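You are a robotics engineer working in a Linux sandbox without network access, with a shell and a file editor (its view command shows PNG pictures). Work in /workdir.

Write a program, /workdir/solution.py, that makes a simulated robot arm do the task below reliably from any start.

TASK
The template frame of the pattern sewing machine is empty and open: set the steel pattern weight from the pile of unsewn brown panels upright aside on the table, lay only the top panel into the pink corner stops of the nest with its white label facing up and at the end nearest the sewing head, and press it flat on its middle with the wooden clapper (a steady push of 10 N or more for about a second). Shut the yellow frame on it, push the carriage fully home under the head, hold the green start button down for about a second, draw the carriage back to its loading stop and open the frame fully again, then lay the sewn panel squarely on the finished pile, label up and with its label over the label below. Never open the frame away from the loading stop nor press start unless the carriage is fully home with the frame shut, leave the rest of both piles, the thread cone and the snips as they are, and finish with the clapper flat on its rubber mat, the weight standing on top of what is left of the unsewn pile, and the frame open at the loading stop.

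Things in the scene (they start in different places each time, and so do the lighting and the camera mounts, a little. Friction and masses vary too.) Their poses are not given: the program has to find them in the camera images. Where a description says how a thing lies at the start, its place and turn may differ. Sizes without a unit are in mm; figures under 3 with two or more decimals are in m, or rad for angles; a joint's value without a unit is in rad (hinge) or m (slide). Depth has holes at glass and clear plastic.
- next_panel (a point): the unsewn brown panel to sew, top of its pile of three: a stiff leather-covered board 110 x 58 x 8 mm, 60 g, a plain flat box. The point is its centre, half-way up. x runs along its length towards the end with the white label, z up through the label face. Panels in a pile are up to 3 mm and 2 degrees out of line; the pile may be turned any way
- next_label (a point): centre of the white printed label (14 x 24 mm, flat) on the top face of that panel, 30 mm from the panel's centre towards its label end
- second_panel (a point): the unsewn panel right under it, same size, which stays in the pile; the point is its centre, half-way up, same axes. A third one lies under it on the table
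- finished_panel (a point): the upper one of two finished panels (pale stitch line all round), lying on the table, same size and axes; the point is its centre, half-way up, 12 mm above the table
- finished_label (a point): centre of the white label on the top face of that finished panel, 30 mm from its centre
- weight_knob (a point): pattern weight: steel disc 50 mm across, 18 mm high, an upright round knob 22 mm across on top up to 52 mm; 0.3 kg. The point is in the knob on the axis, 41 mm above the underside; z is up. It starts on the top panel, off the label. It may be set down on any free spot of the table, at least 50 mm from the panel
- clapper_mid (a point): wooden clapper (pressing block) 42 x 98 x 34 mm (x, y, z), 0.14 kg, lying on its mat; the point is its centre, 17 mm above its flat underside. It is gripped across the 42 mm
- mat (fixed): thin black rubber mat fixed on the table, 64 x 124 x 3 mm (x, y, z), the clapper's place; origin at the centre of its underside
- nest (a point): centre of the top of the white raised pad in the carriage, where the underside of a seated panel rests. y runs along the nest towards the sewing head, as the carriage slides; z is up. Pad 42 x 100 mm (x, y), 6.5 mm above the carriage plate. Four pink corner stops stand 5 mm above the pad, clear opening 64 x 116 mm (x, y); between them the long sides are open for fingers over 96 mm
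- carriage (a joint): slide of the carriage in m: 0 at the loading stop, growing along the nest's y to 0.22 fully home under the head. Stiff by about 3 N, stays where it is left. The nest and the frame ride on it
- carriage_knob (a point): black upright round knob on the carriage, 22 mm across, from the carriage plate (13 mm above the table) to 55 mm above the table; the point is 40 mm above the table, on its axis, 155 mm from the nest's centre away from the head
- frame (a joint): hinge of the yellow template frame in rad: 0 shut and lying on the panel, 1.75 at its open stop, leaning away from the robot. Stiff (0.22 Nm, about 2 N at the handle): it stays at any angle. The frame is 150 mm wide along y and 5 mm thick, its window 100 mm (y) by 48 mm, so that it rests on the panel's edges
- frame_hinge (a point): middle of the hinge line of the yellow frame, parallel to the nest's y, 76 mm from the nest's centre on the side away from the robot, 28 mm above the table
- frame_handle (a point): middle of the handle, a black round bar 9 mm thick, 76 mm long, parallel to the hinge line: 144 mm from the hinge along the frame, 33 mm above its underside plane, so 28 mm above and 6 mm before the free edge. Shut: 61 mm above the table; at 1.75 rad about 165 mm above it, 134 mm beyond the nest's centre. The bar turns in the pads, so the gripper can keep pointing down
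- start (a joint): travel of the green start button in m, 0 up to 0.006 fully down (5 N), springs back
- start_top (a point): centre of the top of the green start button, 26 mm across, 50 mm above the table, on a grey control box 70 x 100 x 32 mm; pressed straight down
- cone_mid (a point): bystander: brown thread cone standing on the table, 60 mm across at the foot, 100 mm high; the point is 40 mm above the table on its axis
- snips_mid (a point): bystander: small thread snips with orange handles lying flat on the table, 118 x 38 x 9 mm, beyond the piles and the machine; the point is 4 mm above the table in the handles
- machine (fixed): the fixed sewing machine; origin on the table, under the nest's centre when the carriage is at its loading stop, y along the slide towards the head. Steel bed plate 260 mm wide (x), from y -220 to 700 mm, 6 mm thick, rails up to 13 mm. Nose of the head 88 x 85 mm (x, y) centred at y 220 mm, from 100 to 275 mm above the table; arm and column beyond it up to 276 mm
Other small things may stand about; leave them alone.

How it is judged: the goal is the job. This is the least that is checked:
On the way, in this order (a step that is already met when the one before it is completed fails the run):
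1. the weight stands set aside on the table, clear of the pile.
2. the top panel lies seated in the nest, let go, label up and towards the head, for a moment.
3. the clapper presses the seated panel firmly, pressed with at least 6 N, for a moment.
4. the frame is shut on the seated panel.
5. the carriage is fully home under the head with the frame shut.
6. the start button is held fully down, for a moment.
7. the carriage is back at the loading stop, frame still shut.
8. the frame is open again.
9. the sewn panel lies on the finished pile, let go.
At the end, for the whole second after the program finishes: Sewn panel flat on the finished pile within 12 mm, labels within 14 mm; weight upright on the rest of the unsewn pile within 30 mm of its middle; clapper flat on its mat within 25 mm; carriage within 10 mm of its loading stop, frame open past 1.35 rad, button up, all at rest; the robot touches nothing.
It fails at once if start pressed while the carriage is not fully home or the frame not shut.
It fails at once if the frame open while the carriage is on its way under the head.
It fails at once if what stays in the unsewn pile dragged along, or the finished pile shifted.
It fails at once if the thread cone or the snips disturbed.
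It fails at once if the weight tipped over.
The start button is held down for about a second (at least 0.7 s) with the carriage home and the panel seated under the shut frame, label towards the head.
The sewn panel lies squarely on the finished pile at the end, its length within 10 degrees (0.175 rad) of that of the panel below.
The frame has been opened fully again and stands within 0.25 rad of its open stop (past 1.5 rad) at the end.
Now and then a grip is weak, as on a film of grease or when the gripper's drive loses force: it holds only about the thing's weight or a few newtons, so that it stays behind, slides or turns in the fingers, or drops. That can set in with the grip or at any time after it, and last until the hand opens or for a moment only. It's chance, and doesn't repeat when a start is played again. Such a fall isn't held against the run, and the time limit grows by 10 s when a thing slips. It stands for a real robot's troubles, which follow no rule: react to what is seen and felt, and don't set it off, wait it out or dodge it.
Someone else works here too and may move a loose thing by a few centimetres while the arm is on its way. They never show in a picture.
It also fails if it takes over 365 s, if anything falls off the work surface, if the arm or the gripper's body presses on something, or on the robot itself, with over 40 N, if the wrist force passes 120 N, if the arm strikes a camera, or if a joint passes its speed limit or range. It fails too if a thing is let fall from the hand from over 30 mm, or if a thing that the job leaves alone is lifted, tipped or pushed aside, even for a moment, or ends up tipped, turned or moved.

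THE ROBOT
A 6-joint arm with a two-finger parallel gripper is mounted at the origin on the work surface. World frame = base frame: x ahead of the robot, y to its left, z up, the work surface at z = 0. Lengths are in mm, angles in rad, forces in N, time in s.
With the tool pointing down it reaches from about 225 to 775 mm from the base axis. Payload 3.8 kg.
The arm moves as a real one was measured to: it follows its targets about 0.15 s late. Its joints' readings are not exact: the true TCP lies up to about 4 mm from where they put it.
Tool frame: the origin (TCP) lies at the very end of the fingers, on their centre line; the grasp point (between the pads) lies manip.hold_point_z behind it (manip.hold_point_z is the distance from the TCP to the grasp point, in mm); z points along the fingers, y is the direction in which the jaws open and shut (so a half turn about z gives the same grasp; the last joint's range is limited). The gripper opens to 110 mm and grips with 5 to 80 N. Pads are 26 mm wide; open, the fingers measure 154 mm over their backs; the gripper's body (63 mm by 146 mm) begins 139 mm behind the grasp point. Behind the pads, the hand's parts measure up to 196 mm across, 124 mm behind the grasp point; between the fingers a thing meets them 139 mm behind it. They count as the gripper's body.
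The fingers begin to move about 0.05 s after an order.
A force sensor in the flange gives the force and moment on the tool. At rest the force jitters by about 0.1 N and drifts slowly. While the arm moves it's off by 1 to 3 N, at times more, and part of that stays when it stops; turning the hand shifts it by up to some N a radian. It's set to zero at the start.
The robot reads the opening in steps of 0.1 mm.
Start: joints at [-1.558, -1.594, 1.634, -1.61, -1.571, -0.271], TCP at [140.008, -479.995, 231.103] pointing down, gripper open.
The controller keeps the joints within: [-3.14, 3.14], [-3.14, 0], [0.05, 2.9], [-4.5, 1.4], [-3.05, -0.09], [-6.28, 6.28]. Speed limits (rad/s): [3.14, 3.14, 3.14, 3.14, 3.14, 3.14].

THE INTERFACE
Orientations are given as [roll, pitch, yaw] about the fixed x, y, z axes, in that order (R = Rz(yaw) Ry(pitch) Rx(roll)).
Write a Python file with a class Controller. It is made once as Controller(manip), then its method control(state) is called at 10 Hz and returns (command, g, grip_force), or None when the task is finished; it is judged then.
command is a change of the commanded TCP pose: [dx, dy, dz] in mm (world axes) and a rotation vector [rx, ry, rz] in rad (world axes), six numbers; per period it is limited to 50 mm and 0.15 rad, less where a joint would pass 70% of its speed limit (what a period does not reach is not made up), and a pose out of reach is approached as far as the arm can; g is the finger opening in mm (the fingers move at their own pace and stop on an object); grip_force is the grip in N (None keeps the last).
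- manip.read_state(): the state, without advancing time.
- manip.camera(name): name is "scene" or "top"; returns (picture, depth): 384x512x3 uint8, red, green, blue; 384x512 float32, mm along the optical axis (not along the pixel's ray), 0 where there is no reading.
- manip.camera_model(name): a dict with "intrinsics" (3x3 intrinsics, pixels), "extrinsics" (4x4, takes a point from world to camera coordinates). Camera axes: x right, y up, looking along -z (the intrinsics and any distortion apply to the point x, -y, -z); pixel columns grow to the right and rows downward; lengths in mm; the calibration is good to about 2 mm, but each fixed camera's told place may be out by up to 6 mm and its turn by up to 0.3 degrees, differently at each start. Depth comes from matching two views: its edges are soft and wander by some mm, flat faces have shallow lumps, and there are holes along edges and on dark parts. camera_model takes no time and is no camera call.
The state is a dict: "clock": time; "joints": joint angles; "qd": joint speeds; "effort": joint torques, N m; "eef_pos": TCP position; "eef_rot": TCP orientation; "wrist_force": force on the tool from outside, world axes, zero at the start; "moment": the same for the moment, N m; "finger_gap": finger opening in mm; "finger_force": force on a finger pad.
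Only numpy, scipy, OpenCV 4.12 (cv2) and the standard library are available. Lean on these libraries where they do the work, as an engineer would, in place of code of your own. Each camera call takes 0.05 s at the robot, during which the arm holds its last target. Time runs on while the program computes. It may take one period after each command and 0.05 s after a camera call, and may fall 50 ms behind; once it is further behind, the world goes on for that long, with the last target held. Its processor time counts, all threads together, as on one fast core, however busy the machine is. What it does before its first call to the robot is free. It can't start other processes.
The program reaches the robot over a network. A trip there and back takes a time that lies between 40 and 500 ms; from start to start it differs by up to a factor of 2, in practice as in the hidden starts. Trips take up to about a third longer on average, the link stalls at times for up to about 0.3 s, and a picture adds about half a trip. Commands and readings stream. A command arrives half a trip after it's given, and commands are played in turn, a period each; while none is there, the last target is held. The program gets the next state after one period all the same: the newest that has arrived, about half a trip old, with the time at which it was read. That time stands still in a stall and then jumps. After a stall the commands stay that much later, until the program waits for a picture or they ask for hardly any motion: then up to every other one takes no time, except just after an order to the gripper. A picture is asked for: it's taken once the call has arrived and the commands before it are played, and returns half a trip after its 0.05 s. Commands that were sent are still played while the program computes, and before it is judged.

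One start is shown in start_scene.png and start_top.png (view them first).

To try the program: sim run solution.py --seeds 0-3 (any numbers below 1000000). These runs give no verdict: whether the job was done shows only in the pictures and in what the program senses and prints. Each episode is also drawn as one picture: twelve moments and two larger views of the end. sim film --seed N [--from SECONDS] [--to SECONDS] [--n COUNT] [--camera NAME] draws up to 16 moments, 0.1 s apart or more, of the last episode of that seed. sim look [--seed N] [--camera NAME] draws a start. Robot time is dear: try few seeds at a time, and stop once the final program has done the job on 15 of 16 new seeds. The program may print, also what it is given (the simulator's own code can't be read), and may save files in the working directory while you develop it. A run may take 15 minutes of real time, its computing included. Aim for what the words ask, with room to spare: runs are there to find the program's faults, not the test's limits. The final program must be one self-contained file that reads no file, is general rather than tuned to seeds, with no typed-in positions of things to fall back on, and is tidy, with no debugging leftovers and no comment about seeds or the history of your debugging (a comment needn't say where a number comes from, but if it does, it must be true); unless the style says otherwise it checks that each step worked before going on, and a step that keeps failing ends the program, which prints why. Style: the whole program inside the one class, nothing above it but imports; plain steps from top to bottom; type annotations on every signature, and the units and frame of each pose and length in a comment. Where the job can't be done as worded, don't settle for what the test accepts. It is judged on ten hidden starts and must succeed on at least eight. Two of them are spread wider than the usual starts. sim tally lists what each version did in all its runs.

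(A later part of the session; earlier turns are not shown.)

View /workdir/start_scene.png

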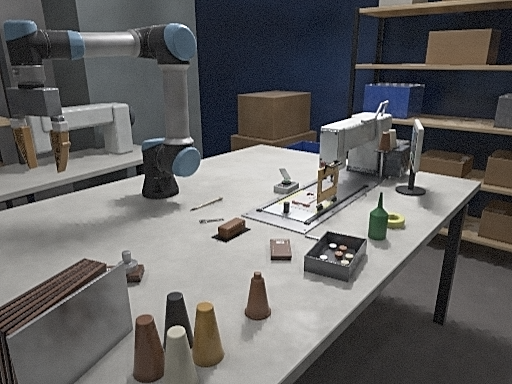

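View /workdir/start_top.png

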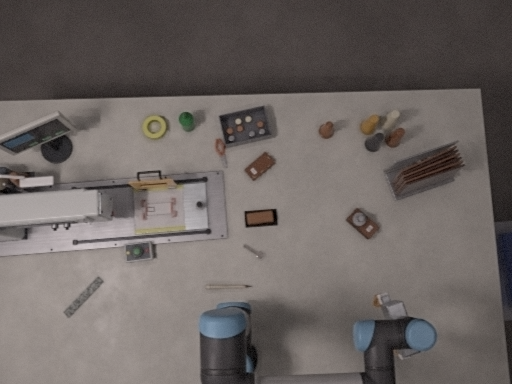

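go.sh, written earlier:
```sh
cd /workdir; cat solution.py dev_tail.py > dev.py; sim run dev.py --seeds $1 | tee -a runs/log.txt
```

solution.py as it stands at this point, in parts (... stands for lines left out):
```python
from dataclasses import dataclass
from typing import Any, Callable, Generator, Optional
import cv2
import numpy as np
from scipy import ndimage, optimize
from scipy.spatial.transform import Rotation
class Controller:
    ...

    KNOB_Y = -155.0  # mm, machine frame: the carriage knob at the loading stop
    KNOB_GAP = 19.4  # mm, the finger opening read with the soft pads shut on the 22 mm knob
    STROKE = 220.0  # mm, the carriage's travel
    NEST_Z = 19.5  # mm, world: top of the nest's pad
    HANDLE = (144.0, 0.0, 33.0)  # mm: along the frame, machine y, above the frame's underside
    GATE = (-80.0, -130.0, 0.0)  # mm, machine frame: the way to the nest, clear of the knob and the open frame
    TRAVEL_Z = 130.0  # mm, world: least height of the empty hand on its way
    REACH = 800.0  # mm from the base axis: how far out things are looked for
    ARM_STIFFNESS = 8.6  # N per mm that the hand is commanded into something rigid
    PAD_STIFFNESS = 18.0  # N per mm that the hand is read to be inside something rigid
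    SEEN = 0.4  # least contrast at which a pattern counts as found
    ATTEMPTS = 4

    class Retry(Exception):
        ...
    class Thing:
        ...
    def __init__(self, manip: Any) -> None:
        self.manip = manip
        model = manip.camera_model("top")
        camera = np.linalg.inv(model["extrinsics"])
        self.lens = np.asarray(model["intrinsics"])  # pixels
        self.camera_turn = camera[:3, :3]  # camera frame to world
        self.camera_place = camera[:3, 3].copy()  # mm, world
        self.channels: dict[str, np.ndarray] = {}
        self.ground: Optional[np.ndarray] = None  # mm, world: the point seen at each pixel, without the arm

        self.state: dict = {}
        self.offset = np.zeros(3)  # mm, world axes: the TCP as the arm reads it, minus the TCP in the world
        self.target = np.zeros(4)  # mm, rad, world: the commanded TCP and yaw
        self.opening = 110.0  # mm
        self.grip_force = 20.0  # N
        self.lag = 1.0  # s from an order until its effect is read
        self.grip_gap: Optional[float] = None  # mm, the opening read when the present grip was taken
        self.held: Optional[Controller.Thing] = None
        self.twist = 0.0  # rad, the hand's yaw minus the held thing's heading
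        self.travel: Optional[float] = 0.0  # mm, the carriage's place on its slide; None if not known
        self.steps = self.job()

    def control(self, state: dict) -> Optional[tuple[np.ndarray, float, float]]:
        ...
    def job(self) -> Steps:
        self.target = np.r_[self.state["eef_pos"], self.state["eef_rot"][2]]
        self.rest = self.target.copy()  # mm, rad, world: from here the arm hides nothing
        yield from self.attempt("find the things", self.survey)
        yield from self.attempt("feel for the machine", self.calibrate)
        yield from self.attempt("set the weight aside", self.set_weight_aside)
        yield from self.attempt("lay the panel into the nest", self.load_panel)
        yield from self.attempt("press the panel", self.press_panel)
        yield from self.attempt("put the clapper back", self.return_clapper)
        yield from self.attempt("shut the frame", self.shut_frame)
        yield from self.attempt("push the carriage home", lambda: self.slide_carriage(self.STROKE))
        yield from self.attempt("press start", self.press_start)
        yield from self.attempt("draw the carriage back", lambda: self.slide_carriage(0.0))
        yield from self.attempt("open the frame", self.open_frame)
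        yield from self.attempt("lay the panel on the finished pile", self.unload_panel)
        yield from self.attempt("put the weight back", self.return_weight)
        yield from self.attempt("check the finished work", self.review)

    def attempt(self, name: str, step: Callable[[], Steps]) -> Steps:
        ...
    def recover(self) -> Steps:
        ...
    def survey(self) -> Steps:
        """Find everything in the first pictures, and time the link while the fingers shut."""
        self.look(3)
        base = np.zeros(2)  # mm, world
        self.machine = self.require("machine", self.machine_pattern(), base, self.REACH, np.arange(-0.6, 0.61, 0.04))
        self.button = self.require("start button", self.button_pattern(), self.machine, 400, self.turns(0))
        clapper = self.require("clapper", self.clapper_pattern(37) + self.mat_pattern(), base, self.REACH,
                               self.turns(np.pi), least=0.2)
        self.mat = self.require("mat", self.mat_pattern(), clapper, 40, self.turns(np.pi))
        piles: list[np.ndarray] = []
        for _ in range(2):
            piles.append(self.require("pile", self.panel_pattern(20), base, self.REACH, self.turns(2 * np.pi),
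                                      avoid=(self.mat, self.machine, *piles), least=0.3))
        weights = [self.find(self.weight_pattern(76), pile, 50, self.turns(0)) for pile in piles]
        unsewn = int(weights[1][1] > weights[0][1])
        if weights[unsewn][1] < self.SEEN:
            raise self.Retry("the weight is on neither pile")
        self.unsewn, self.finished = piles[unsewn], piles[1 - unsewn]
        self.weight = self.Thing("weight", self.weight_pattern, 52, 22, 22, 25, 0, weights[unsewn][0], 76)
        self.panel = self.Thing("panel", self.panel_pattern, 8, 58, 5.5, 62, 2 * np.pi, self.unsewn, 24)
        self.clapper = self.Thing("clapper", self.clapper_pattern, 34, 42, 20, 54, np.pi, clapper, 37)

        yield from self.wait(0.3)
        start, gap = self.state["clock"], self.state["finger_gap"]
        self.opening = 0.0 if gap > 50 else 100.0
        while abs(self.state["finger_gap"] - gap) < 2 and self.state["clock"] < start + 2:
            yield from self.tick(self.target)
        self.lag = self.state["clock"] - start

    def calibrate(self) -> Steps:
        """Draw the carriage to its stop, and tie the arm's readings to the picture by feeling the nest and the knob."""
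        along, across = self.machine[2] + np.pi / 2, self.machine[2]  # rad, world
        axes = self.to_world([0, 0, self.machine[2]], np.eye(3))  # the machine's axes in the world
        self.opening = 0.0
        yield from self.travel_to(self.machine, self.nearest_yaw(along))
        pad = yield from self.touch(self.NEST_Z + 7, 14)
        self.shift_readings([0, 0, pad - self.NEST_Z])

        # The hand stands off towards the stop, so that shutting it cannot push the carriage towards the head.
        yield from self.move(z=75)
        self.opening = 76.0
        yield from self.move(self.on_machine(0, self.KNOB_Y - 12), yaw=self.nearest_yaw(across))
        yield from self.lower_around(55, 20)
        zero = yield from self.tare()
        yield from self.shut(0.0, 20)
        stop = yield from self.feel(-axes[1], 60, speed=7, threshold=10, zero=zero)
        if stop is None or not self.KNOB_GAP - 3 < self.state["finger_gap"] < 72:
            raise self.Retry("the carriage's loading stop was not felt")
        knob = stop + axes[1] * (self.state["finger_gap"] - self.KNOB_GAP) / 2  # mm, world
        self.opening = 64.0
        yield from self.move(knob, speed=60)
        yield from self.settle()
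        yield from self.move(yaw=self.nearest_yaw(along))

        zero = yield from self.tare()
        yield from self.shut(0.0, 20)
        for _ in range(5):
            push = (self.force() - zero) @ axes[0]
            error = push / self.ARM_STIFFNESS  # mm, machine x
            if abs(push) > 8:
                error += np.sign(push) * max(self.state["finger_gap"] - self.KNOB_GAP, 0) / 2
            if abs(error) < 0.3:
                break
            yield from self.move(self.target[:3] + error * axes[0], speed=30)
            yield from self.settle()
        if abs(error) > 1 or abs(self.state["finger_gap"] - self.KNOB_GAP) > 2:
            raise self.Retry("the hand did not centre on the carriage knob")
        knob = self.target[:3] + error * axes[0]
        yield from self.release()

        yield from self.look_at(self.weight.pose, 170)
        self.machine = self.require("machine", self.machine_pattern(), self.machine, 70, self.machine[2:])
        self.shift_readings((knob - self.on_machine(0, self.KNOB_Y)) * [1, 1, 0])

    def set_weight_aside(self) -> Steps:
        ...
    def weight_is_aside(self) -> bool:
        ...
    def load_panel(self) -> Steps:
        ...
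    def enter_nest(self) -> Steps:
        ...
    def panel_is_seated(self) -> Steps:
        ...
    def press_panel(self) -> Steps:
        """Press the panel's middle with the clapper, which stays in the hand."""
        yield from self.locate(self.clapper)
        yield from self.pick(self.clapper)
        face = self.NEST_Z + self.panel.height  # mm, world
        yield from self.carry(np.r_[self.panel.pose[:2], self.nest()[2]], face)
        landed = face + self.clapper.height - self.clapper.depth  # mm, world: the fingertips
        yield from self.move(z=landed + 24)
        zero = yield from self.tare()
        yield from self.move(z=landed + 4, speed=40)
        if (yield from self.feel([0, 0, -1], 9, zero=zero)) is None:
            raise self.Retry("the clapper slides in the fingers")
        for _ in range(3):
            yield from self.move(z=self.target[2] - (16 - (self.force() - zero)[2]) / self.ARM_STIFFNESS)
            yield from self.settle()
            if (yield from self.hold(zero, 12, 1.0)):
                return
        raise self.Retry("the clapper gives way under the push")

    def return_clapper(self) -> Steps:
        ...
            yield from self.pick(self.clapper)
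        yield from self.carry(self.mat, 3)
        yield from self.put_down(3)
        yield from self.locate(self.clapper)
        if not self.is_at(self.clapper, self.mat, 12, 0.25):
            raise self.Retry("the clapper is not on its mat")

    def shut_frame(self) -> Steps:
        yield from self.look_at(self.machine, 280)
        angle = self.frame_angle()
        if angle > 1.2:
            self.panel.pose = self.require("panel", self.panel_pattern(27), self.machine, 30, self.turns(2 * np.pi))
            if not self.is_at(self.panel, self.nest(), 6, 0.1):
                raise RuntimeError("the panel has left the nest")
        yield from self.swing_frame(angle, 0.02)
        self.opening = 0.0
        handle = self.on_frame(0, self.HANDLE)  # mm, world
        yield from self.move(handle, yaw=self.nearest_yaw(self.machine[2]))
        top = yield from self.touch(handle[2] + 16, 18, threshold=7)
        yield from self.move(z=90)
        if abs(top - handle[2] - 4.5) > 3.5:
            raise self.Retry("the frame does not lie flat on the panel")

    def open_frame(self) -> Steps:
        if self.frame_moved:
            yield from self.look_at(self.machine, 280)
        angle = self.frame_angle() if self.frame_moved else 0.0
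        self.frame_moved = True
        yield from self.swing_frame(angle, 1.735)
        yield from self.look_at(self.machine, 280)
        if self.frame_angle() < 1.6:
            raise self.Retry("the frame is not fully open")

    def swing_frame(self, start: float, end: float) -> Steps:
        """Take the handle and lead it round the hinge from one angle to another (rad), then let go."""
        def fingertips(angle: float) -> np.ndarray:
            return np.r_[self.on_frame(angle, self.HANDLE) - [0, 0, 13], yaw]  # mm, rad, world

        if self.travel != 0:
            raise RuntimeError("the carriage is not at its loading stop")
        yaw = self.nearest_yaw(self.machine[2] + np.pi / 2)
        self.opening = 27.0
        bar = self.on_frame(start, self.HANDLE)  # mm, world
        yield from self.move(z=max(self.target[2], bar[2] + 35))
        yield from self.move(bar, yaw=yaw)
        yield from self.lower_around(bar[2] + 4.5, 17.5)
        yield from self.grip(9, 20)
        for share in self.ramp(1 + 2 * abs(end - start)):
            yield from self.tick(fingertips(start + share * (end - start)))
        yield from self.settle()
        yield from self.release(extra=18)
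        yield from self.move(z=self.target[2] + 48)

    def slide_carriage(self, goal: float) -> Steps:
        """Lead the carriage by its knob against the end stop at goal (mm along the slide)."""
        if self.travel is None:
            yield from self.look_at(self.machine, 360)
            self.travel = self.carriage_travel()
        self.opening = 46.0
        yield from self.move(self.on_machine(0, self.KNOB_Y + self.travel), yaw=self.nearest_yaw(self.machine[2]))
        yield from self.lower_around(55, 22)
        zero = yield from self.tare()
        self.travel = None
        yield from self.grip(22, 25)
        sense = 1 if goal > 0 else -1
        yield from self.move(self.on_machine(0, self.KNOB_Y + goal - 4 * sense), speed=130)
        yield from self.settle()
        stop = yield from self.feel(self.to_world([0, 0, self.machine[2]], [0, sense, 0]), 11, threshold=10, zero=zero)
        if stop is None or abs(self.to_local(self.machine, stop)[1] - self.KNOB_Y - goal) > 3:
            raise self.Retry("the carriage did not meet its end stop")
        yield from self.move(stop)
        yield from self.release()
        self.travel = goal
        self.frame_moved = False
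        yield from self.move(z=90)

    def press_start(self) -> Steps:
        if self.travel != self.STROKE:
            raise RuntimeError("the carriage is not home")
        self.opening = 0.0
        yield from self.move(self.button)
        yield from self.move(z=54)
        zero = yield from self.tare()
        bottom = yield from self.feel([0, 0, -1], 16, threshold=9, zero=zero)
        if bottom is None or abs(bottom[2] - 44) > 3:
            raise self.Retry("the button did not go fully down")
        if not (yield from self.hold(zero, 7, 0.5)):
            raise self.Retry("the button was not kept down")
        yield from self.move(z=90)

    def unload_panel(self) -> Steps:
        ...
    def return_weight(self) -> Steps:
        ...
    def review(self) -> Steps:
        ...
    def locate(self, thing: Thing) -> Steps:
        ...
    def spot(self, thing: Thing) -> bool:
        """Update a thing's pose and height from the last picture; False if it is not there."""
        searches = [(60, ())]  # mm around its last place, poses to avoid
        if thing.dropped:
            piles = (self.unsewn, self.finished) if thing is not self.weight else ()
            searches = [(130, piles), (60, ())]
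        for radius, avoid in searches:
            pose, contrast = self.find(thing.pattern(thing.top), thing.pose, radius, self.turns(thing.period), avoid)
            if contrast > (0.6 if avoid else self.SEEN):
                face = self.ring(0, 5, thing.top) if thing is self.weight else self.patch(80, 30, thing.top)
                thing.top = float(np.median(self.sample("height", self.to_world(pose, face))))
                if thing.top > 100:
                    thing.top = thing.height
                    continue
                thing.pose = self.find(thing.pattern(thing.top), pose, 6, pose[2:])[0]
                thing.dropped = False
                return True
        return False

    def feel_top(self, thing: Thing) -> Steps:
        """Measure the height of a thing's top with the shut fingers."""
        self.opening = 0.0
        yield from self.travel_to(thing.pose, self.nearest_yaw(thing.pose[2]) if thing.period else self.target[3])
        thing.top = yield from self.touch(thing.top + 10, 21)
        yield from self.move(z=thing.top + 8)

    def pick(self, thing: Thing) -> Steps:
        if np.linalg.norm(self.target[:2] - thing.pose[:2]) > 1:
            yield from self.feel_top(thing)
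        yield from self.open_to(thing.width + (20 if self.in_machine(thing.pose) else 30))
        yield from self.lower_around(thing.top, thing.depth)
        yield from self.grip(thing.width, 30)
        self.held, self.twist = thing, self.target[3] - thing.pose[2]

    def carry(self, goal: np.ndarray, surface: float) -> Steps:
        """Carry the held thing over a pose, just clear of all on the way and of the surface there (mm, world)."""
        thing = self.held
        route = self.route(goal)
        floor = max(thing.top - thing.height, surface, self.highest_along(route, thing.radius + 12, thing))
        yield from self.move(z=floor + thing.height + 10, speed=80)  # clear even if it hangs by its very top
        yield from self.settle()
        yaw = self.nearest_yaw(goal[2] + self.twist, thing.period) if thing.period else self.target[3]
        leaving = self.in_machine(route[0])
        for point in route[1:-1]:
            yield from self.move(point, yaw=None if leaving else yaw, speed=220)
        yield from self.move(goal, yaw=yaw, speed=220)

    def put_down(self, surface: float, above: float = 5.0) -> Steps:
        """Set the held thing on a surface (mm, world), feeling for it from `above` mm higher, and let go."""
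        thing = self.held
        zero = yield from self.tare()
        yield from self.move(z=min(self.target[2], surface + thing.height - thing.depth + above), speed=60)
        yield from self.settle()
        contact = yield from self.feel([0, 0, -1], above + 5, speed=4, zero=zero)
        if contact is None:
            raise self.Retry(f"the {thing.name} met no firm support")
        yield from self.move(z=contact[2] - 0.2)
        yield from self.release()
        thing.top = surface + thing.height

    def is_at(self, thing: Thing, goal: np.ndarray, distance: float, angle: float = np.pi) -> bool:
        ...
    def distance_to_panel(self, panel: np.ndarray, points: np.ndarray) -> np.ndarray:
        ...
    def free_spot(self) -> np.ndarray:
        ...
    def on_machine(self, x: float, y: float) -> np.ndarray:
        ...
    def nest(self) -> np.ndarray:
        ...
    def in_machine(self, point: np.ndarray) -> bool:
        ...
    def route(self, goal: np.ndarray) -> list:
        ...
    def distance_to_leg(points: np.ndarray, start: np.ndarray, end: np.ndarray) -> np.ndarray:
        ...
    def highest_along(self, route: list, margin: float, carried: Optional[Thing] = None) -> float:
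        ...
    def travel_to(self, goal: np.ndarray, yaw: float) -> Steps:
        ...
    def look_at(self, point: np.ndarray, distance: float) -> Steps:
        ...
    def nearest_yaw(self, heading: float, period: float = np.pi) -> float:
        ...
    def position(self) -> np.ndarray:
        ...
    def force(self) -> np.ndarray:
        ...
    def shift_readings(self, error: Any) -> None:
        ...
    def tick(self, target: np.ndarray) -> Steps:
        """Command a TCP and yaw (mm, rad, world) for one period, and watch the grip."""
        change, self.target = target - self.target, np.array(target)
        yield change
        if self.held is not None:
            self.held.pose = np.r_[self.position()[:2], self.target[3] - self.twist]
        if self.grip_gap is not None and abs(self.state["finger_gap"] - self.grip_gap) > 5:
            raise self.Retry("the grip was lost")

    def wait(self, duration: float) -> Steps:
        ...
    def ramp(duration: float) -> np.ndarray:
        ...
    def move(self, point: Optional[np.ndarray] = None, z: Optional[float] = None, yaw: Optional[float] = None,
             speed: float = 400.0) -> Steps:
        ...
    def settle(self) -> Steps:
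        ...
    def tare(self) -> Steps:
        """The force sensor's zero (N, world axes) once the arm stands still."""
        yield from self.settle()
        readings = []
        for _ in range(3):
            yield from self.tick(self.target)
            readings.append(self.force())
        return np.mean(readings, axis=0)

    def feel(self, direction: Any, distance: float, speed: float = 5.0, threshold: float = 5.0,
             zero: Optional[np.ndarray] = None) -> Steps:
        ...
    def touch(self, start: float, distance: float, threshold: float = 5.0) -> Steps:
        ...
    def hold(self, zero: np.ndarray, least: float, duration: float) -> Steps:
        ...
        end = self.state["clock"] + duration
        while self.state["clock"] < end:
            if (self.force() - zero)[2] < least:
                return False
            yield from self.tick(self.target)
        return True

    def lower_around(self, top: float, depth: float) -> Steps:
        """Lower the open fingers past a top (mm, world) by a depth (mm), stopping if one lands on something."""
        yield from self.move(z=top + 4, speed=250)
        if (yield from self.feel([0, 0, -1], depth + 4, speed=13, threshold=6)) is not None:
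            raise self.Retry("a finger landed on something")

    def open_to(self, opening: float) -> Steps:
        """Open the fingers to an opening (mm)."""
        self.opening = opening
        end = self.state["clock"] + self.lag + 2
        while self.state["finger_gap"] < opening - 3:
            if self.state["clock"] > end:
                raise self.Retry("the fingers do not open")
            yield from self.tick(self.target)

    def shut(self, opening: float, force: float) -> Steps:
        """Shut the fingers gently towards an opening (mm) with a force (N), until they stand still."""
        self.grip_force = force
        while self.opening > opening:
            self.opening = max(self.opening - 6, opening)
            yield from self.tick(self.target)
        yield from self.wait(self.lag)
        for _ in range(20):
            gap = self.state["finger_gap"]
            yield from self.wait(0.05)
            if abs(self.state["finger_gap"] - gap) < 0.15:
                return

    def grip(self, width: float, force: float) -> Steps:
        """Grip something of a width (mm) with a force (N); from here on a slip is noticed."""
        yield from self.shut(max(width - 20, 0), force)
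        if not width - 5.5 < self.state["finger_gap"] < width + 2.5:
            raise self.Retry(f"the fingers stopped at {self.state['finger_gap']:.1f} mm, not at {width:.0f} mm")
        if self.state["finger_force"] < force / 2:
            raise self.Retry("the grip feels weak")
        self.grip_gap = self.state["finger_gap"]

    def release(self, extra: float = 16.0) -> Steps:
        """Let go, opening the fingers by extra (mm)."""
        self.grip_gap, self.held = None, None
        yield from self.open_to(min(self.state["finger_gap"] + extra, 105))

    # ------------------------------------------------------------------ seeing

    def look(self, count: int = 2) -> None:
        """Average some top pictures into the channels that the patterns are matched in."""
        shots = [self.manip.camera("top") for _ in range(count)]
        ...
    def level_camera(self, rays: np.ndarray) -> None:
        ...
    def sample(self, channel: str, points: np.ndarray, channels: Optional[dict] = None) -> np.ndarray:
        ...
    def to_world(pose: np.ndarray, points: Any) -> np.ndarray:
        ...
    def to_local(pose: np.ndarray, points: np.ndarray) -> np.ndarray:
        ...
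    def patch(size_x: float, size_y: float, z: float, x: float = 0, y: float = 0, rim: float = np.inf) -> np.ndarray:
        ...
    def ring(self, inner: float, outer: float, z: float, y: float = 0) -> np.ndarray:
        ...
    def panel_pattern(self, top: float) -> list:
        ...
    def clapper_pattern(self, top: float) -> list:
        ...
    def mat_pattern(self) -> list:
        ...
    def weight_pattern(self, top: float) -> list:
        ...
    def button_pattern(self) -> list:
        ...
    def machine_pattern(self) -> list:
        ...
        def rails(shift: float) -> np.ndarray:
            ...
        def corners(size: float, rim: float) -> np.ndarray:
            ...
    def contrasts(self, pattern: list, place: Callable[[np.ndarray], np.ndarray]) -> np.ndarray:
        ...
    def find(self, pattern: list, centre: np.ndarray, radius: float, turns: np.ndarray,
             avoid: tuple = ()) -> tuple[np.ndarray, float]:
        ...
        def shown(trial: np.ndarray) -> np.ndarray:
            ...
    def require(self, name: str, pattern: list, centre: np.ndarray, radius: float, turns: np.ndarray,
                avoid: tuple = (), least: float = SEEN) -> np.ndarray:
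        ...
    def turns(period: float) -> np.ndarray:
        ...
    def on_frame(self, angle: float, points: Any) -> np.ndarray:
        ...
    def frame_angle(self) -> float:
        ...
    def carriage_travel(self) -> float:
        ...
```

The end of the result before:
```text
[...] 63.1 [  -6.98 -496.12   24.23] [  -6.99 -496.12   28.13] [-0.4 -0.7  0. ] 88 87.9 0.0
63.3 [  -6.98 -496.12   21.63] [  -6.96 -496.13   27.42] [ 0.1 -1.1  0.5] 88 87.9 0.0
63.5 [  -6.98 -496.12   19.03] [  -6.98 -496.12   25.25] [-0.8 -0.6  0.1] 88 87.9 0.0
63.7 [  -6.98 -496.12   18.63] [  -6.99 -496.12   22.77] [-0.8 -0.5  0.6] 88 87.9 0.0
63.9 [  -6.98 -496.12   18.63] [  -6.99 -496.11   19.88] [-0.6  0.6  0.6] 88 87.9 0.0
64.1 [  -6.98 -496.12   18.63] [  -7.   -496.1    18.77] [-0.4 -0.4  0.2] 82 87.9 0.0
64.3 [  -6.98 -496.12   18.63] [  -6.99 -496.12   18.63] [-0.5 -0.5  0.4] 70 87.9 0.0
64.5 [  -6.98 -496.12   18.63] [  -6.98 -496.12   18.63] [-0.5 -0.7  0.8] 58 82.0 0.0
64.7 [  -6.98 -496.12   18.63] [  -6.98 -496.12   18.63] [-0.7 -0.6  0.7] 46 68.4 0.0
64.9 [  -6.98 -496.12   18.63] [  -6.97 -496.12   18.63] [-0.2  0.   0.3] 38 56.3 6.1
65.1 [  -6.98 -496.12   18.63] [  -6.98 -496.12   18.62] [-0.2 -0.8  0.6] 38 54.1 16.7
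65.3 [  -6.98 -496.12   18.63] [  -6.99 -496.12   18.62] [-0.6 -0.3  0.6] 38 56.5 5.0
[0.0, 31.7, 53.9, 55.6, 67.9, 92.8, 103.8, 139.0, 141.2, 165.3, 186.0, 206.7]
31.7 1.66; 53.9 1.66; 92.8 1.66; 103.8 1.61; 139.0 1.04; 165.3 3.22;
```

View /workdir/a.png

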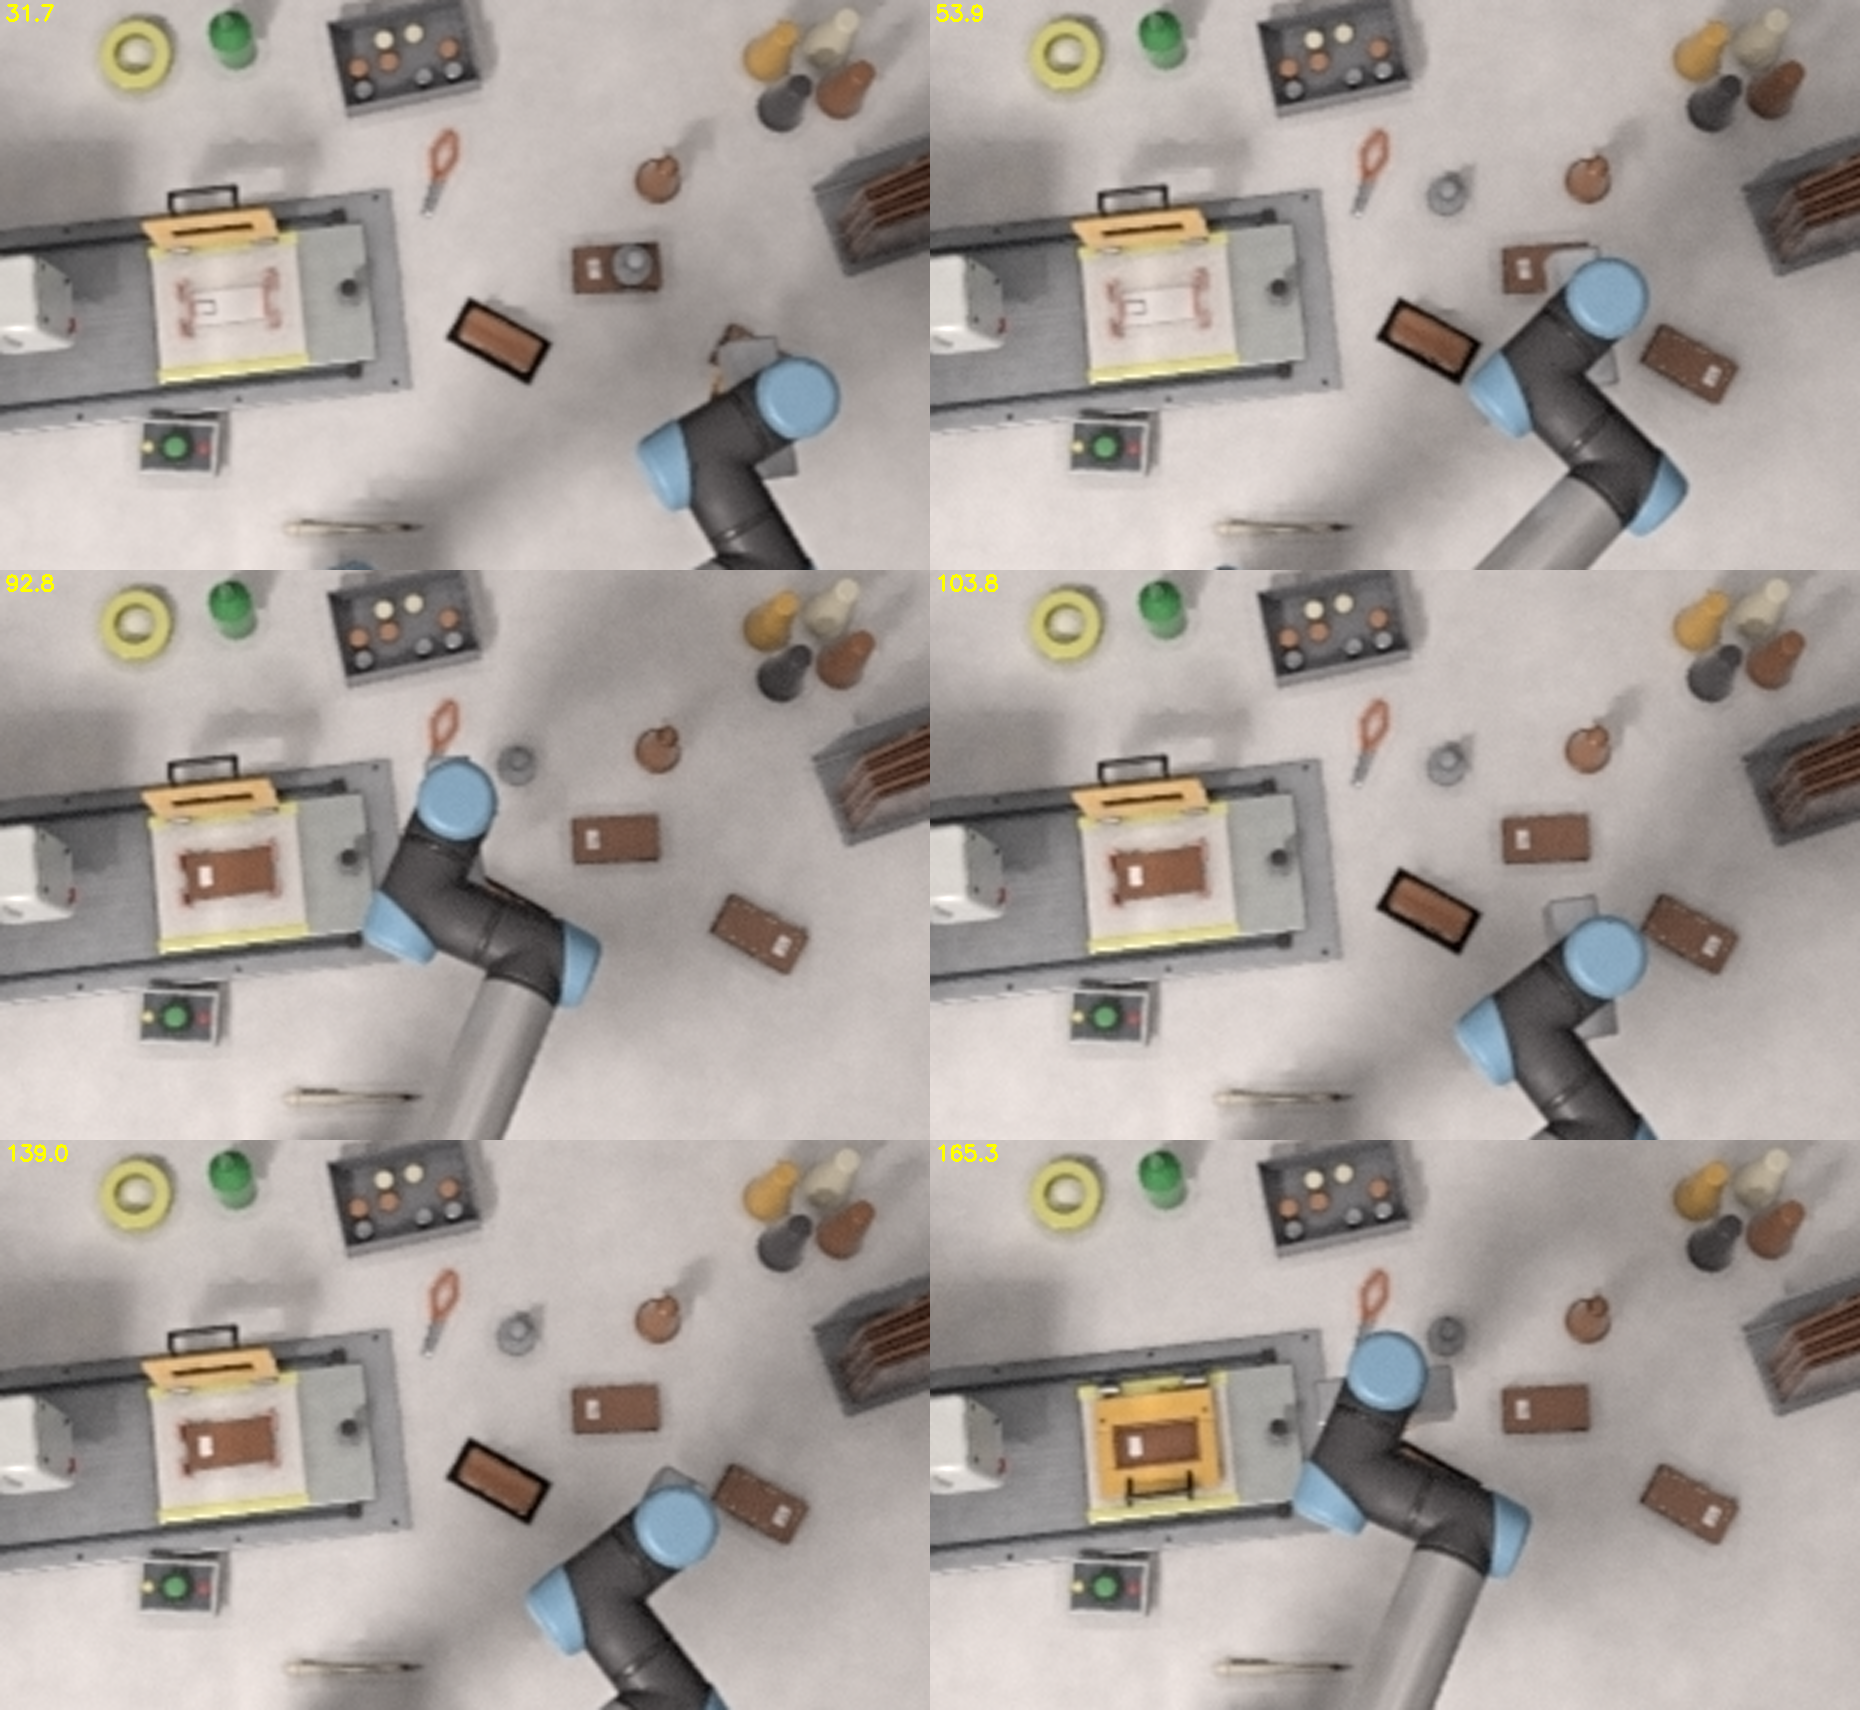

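```bash
cd /workdir; cat > ed.py <<'E'
class F:
    def __init__(s,p='solution.py'): s.p=p;s.s=open(p).read()
    def r(s,a,b,n=1):
        assert s.s.count(a)>=1,a
        assert n==0 or s.s.count(a)==n,(s.s.count(a),a)
        s.s=s.s.replace(a,b)
    def fn(s,name,new):
        import re
        a=s.s.index(f'    def {name}(');m=re.search(r'\n\n    (def |@|# )',s.s[a:]);b=a+m.start()+1 if m else len(s.s)
        s.s=s.s[:a]+new.lstrip('\n')+s.s[b:]
    def w(s): open(s.p,'w').write(s.s)
E
python3 - <<'E'
from ed import F
f=F()
f.r("TRAVEL_Z = 130.0","TRAVEL_Z = 100.0")
f.r("self.grip_gap: Optional[float] = None  # mm, the opening read when the present grip was taken","self.grip_gap: Optional[tuple[float, float]] = None  # mm, the openings between which the present grip holds")
f.r("        self.steps = self.job()","        self.frame: Optional[float] = None  # rad, the frame's hinge angle; None if not known\n        self.steps = self.job()")
f.r("abs(self.state[\"finger_gap\"] - self.grip_gap) > 5","not self.grip_gap[0] < self.state[\"finger_gap\"] < self.grip_gap[1]")
f.r("        self.frame_moved = False\n","")
f.r("speed=7, threshold=10","speed=10, threshold=10")
f.fn("touch",'''
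    def touch(self, start: float, distance: float, pad_force: float = 0.6) -> Steps:
        """The height (mm, world) at which the shut fingers, creeping down from start, feel a force (N) on a pad."""
        yield from self.move(z=start, speed=250)
        end = np.inf
        while self.state["clock"] < end:
            before = self.position()[2]
            if self.target[2] > start - distance:
                yield from self.tick(self.target - [0, 0, 0.6, 0])
            else:
                end = min(end, self.state["clock"] + self.lag + 0.4)
                yield from self.tick(self.target)
            if self.state["finger_force"] > pad_force and self.state["finger_gap"] < 3:
                height = self.position()[2]
                return float(height + min(self.state["finger_force"] / 7, max(before - height, 0.2)))
        raise self.Retry("nothing was felt under the fingers")
''')
f.fn("lower_around",'''
    def lower_around(self, top: float, depth: float) -> Steps:
        """Lower the open fingers past a top (mm, world) by a depth (mm), stopping if one lands on something."""
        yield from self.move(z=top + 5, speed=250)
        if (yield from self.feel([0, 0, -1], depth + 5, speed=17, threshold=7, zero=self.force())) is not None:
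            raise self.Retry("a finger landed on something")
''')
f.fn("shut",'''
    def shut(self, opening: float, force: float) -> Steps:
        """Shut the fingers gently towards an opening (mm) with a force (N), until they stand still."""
        self.grip_force = force
        while self.opening > opening:
            self.opening = max(self.opening - 7, opening)
            yield from self.tick(self.target)
        played = self.state["clock"] + self.lag
        while self.state["clock"] < played + 2:
            gap = self.state["finger_gap"]
            yield from self.wait(0.05)
            firm = self.state["finger_force"] > 0.9 * force
            if abs(self.state["finger_gap"] - gap) < 0.15 and (firm or self.state["clock"] > played + 0.2):
                return
''')
f.fn("grip",'''
    def grip(self, width: float, force: float) -> Steps:
        """Grip something of a width (mm) with a force (N), anew if it feels weak; from here on a slip is noticed."""
        for _ in range(3):
            yield from self.shut(max(width - 20, 0), force)
            gap = self.state["finger_gap"]
            if gap < width - 6:
                raise self.Retry(f"the fingers found nothing {width:.0f} mm wide")
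            if gap < width + 2.5 and self.state["finger_force"] > force / 2:
                self.grip_gap = (gap - 3, width + 5)
                return
            yield from self.release()
        raise self.Retry("the fingers get no firm grip")
''')
f.r("        for _ in range(3):\n            yield from self.tick(self.target)\n            readings","        for _ in range(2):\n            yield from self.tick(self.target)\n            readings")
f.r('''        zero = yield from self.tare()
        yield from self.move(z=min(self.target[2], surface + thing.height - thing.depth + above), speed=60)
        yield from self.settle()
''','''        zero = self.force()
        yield from self.move(z=min(self.target[2], surface + thing.height - thing.depth + above), speed=80)
''')
f.r("above + 5, speed=4, zero","above + 5, speed=5, zero")
f.r('''        yield from self.move(z=floor + thing.height + 10, speed=80)  # clear even if it hangs by its very top
        yield from self.settle()
''','''        yield from self.move(z=floor + thing.height + 10, speed=80)  # clear even if it hangs by its very top
        yield from self.wait(0.3)
''')
f.r("yield from self.grip(thing.width, 30)","yield from self.grip(thing.width, 25)")
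f.r("thing.top = yield from self.touch(thing.top + 10, 21)","thing.top = yield from self.touch(thing.top + 9, 20)")
f.r("yield from self.move(z=thing.top + 8)","yield from self.move(z=thing.top + 5)")
f.r('''        yield from self.open_to(thing.width + (20 if''','''        yield from self.open_to(thing.width + (20 if''')
f.r('''                face = self.ring(0, 5, thing.top) if thing is self.weight else self.patch(80, 30, thing.top)
                thing.top = float(np.median(self.sample("height", self.to_world(pose, face))))
                if thing.top > 100:
                    thing.top = thing.height
                    continue
''','''                face = self.ring(0, 5, thing.top) if thing is self.weight else self.patch(80, 30, thing.top)
                top = float(np.median(self.sample("height", self.to_world(pose, face))))  # mm, world
                if top > 100:
                    continue
                top += 4 if thing is self.weight else 0  # the depth rounds the knob off
                if thing.dropped or abs(top - thing.top) > 9:
                    thing.top = max(top, thing.height)
''')
f.fn("shut_frame",'''
    def shut_frame(self) -> Steps:
        yield from self.look_at_frame()
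        if self.frame > 1.2:
            self.panel.pose = self.require("panel", self.panel_pattern(27), self.machine, 30, self.turns(2 * np.pi))
            if not self.is_at(self.panel, self.nest(), 6, 0.1):
                raise RuntimeError("the panel has left the nest")
        yield from self.swing_frame(0.0)
        self.opening = 0.0
        handle = self.on_frame(0, self.HANDLE)  # mm, world
        yield from self.move(handle, yaw=self.nearest_yaw(self.machine[2]))
        top = yield from self.touch(handle[2] + 12, 18, pad_force=2)
        yield from self.move(z=85)
        if top > handle[2] + 5.5:
            raise self.Retry("the frame does not lie flat on the panel")
        self.frame = 0.0
''')
f.fn("open_frame",'''
    def open_frame(self) -> Steps:
        if self.frame is None:
            yield from self.look_at_frame()
        yield from self.swing_frame(1.735)
        yield from self.look_at_frame()
        if self.frame < 1.6:
            raise self.Retry("the frame is not fully open")

    def look_at_frame(self) -> Steps:
        yield from self.look_at(self.machine, 280)
        self.frame = self.frame_angle()
''')
f.r('''swing_frame(self, start: float, end: float) -> Steps:
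        """Take the handle and lead it round the hinge from one angle to another (rad), then let go."""''','''swing_frame(self, end: float) -> Steps:
        """Take the handle and lead it round the hinge to an angle (rad), then let go."""''')
f.r('''        yaw = self.nearest_yaw(self.machine[2] + np.pi / 2)
        self.opening = 27.0''','''        start, self.frame = self.frame, None
        yaw = self.nearest_yaw(self.machine[2] + np.pi / 2)
        self.opening = 27.0''')
f.r("self.ramp(1 + 2 * abs","self.ramp(1 + 1.5 * abs")
f.r('''        if self.travel != self.STROKE:
            raise RuntimeError("the carriage is not home")''','''        if self.travel != self.STROKE or self.frame != 0:
            raise RuntimeError("the carriage is not home with the frame shut")''')
f.r('''        zero = yield from self.tare()
        self.travel = None''','''        zero = self.force()
        self.travel = None''')
f.r('''speed=130)
        yield from self.settle()
''','''speed=140)
        yield from self.wait(self.lag)
''')
f.r("        yield from self.move(z=self.target[2] + 48)","        yield from self.move(z=self.target[2] + 42)")
f.w()
f=F('dev_tail.py')
f.r("    def grip(","    def touch(s,*a,**k):\n        r=yield from super().touch(*a,**k); s.L('  touch %.1f'%r); return r\n    def release(s,*a,**k):\n        if s.grip_gap is None: s.L('  release (no grip)',s.state['finger_gap'],s.state['finger_force'])\n        yield from super().release(*a,**k)\n    def grip(")
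f.w()
E
time ./go.sh 2-3
```

```text
seed 2: ran (226.88 s, 4.25 s of it while the program computed)
  peaks (forces smoothed over 0.04 s; joint_speed as a share of its limit): {'wrist_N': 46.87, 'joint_speed': 0.5}
  printed:
    id 892876
       0.0 == find the things
       4.1 == feel for the machine
      10.1   touch 20.8
      16.7   felt [  -0.14 -159.78   34.8 ] F [ 4.51 39.36 -2.25]
      21.3   release (no grip) 19.311000000000003 20.00017352278519
      25.1   req machine d [-0.12 -1.43  0.  ] [1.   0.92 1.   1.07]
      25.1   offset [0.1  4.42 1.27] lag 0.3 machine [454.03 213.2   -0.08] piles [ 417.75 -488.13    1.83] [ 578.97 -289.74    5.11] mat [ 391.34 -183.18    1.48]
      25.1 == set the weight aside
      25.1   spot weight True [ 420.14 -503.14   -0.  ] d [ 1.73 -0.89] top 76.0 [1.06 1.21] 
      29.9   touch 76.4
      33.7   grip 22 19.2 25.0 dF [-0.49 -0.01  0.73]
      39.1   felt [-120.21 -678.5    30.95] F [-2.42  5.32 22.49]
      41.5   spot weight True [ 277.49 -449.47    0.12] d [-0.54  3.54] top 52.0 [0.94 1.01] 
      41.5 == lay the panel into the nest
      43.1   spot panel True [ 417.55 -487.26    1.83] d [-0.2   0.86] top 24.0 [1.32 1.04 1.07] 
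      47.2   touch 24.4
      50.2   grip 58 55.4 25.0 dF [-0.07 -0.28  0.17]
      56.8   enter z 69
      59.1   entered [0. 0.]
      60.4   felt [ 1.16  0.27 24.65] F [-4.35 -1.75 22.73]
      63.4   spot panel True [455.18 209.15   1.48] d [-0.04 -4.24] top 27.5 [1.03 0.52 1.06] 
      67.8   touch 30.2
    Could not lay the panel into the nest: the panel is not seated
      68.0   RECOVER [455.53 209.18  29.3 ] 0.49200000000000005
      68.5   release (no grip) 0.49200000000000005 0.0
      71.5   spot panel True [455.35 208.86   1.49] d [ 0.17 -0.29] top 30.2 [1.05 0.53 1.01] 
      76.3   touch 30.1
      79.0   grip 58 55.4 25.0 dF [ 1.5   0.07 -1.14]
      79.9   enter z 42
      81.9   entered [0. 0.]
      83.6   felt [ 0.88  0.28 22.71] F [-6.66 -1.1  23.78]
      86.8   spot panel True [455.   214.04   1.49] d [0.06 0.62] top 27.5 [1.09 0.82 1.  ] 
      91.7   touch 27.5
      91.9 == press the panel
      95.3   spot clapper True [ 392.15 -178.13    1.56] d [0.73 3.61] top 37.0 [1.2 1.1] 
      99.2   touch 36.9
     102.8   grip 42 40.1 25.0 dF [0.58 0.03 0.26]
     110.9   felt [ 1.74  1.17 42.23] F [-6.33 -1.96 22.94]
     113.4 == put the clapper back
     121.3   felt [ -29.53 -400.44   18.07] F [-16.06  11.87  41.15]
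     123.7   spot clapper True [ 389.43 -182.32    1.48] d [-1.99  1.09] top 37.0 [1.18 1.07] 
     123.7 == shut the frame
     125.9   frame 1.6400000000000001
     125.9   req panel d [1.34 1.02 1.57] [1.08 0.8  1.03]
     131.5   grip 9 6.2 20.0 dF [-1.1  -0.07 -0.1 ]
     140.8   touch 63.0
     141.2 == push the carriage home
     145.5   grip 22 19.2 25.0 dF [-0.86 -2.32 -0.  ]
     150.2   felt [-0.93 64.25 32.82] F [-19.91 -22.14  18.44]
     151.3 == press start
     156.5   felt [-171.91  104.16   44.66] F [-13.37  -7.78  33.56]
     157.5 == draw the carriage back
     161.7   grip 22 19.2 25.0 dF [-0.29 -0.76  0.21]
     166.7   felt [   0.92 -155.24   33.05] F [ 14.49  19.92 -13.87]
     167.8 == open the frame
     172.7   grip 9 6.2 20.0 dF [-8.35  0.32  3.97]
     180.0   frame 1.74
     180.0 == lay the panel on the finished pile
     182.2   req finished pile d [ 0.4  -0.72  0.  ] [1.29 1.1  1.12]
     184.5   spot panel True [455.32 213.94   1.49] d [-0.05 -0.28] top 27.5 [1.08 0.85 1.05] 
     189.4   touch 27.5
     192.1   grip 58 55.4 25.0 dF [-0.33 -0.38 -0.13]
     201.9   felt [ 167.4  -492.     19.56] F [-6.6   4.23 21.54]
     204.2   spot panel True [ 577.66 -287.57    5.12] d [-2.44  3.42] top 24.0 [1.33 1.05 1.11] 
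     204.2 == put the weight back
     206.2   req unsewn pile d [0.51 0.35 0.  ] [1.37 1.22 1.02]
     207.7   spot weight True [ 276.25 -450.87    0.18] d [-1.23 -1.39] top 52.0 [0.98 0.98] 
     211.4   touch 52.1
     215.2   grip 22 19.2 25.0 dF [-0.03 -0.51  0.44]
     220.6   felt [  22.9  -702.22   47.14] F [-5.17  5.62 20.53]
     222.9   spot weight True [ 416.54 -488.61    0.04] d [-2.16 -0.09] top 68.0 [1.08 1.16] 
     222.9 == check the finished work
     224.8   spot clapper True [ 389.41 -184.      1.48] d [-0.02 -1.68] top 37.0 [1.15 1.1 ] 
     224.8   spot weight True [ 415.16 -486.8    -0.08] d [-1.38  1.81] top 68.0 [1.07 1.2 ] 
    The job is done.
     224.8 peaks [0, 40, 23, 25, 25, 47, 11, 35, 37, 28, 25, 23, 22, 4]
seed 3: ran (197.98 s, 4.26 s of it while the program computed)
  peaks (forces smoothed over 0.04 s; joint_speed as a share of its limit): {'wrist_N': 41.58, 'joint_speed': 0.51}
  printed:
    id 699629
       0.0 == find the things
       4.1 == feel for the machine
       9.9   touch 20.9
      16.5   felt [  -0.11 -162.6    34.82] F [-1.21 19.9   3.  ]
      21.5   release (no grip) 19.311000000000003 20.000870201038197
      25.2   req machine d [  0.23 -11.51   0.  ] [0.96 1.16 1.05 1.01]
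      25.2   offset [1.59 3.88 1.44] lag 0.28 machine [528.2  165.9    0.01] piles [ 408.38 -464.51    1.48] [ 565.32 -131.75    0.12] mat [ 452.29 -291.      1.3 ]
      25.2 == set the weight aside
      25.2   spot weight True [ 405.2  -482.47    0.11] d [2.21 1.76] top 76.0 [0.96 1.22] 
      29.7   touch 76.2
      33.4   grip 22 19.2 25.0 dF [0.13 0.58 0.23]
      38.5   felt [-264.73 -611.27   30.72] F [-0.89  2.65 16.3 ]
      40.7   spot weight True [ 268.31 -448.18    0.12] d [-4.3   1.09] top 52.0 [0.97 0.88] 
      40.7 == lay the panel into the nest
      42.3   spot panel True [ 407.76 -463.66    1.47] d [-0.62  0.86] top 24.0 [1.5  1.06 1.33] 
      46.2   touch 24.2
      49.0   grip 58 55.4 25.0 dF [0.33 0.31 0.31]
      55.0   enter z 67
      57.1   entered [0. 0.]
      58.8   felt [ 0.95  0.11 22.55] F [-4.41 -0.43 19.65]
      61.8   spot panel True [529.11 163.53   1.59] d [-0.02 -2.49] top 27.5 [1.25 0.97 1.44] 
      66.7   touch 27.5
      66.9 == press the panel
      70.4   spot clapper True [ 455.79 -287.17    1.32] d [2.35 2.67] top 37.0 [1.23 1.11] 
      74.5   touch 37.0
      78.3   grip 42 40.1 25.0 dF [-0.06 -0.51  0.02]
      86.7   felt [ 1.76 -2.3  42.08] F [-4.16 -0.31 19.34]
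      89.1 == put the clapper back
      97.3   felt [ -82.71 -455.82   17.83] F [-10.03   8.24  27.28]
      99.6   spot clapper True [ 450.35 -292.79    1.31] d [-1.94 -1.69] top 37.0 [1.17 1.09] 
      99.6 == shut the frame
     101.8   frame 1.6
     101.8   req panel d [ 0.97 -2.08  1.58] [1.25 0.97 1.43]
     107.3   grip 9 6.2 20.0 dF [-1.29  0.11 -0.12]
     116.5   touch 63.6
     117.0 == push the carriage home
     121.2   grip 22 19.2 25.0 dF [ 0.01  0.86 -0.02]
     126.0   felt [-0.92 64.89 32.87] F [-15.6  -20.07  12.56]
     127.1 == press start
     132.6   felt [-167.32  105.97   44.69] F [-15.51  -6.09  38.43]
     133.6 == draw the carriage back
     137.7   grip 22 19.2 25.0 dF [ 0.15  2.28 -0.15]
     142.6   felt [   0.96 -154.76   32.95] F [10.41 22.29 -7.41]
     143.7 == open the frame
     148.5   grip 9 6.2 20.0 dF [-4.38 -0.52  2.38]
     155.9   frame 1.74
     155.9 == lay the panel on the finished pile
     157.7   req finished pile d [ 0.63 -0.   -0.  ] [1.42 1.07 1.36]
     159.3   spot panel True [529.07 163.42   1.59] d [-0.1  -0.41] top 27.5 [1.35 0.87 1.43] 
     164.2   touch 27.5
     167.0   grip 58 55.4 25.0 dF [ 0.02  0.09 -0.14]
     173.9   felt [  34.18 -298.56   19.13] F [-3.31  0.45 18.86]
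     176.1   spot panel True [ 565.72 -130.96    0.11] d [-1.12  1.16] top 24.0 [1.54 0.95 1.24] 
     176.1 == put the weight back
     178.4   req unsewn pile d [-1.08 -0.66 -0.02] [1.48 1.2  1.31]
     180.0   spot weight True [ 268.8  -446.68    0.03] d [0.48 1.49] top 52.0 [0.99 0.97] 
     183.8   touch 51.8
     187.6   grip 22 19.2 25.0 dF [-0.02 -0.4   0.28]
     191.9   felt [-129.87 -629.92   51.81] F [-1.97  1.78 18.52]
     194.1   spot weight True [ 407.93 -462.17    0.09] d [0.16 3.73] top 68.0 [1.11 1.14] 
     194.1 == check the finished work
     195.9   spot clapper True [ 450.7  -292.53    1.32] d [0.34 0.26] top 37.0 [1.19 1.07] 
     195.9   spot weight True [ 406.35 -460.88    0.02] d [-1.58  1.29] top 68.0 [0.99 1.11] 
    The job is done.
     195.9 peaks [0, 29, 17, 20, 23, 30, 8, 29, 42, 26, 21, 19, 19, 3]
seed 2 drawn, picture: /workdir/pics/film_25_2.png
seed 3 drawn, picture: /workdir/pics/film_25_3.png
2 run

real	2m17.717s
user	0m0.030s
sys	0m0.007s
```

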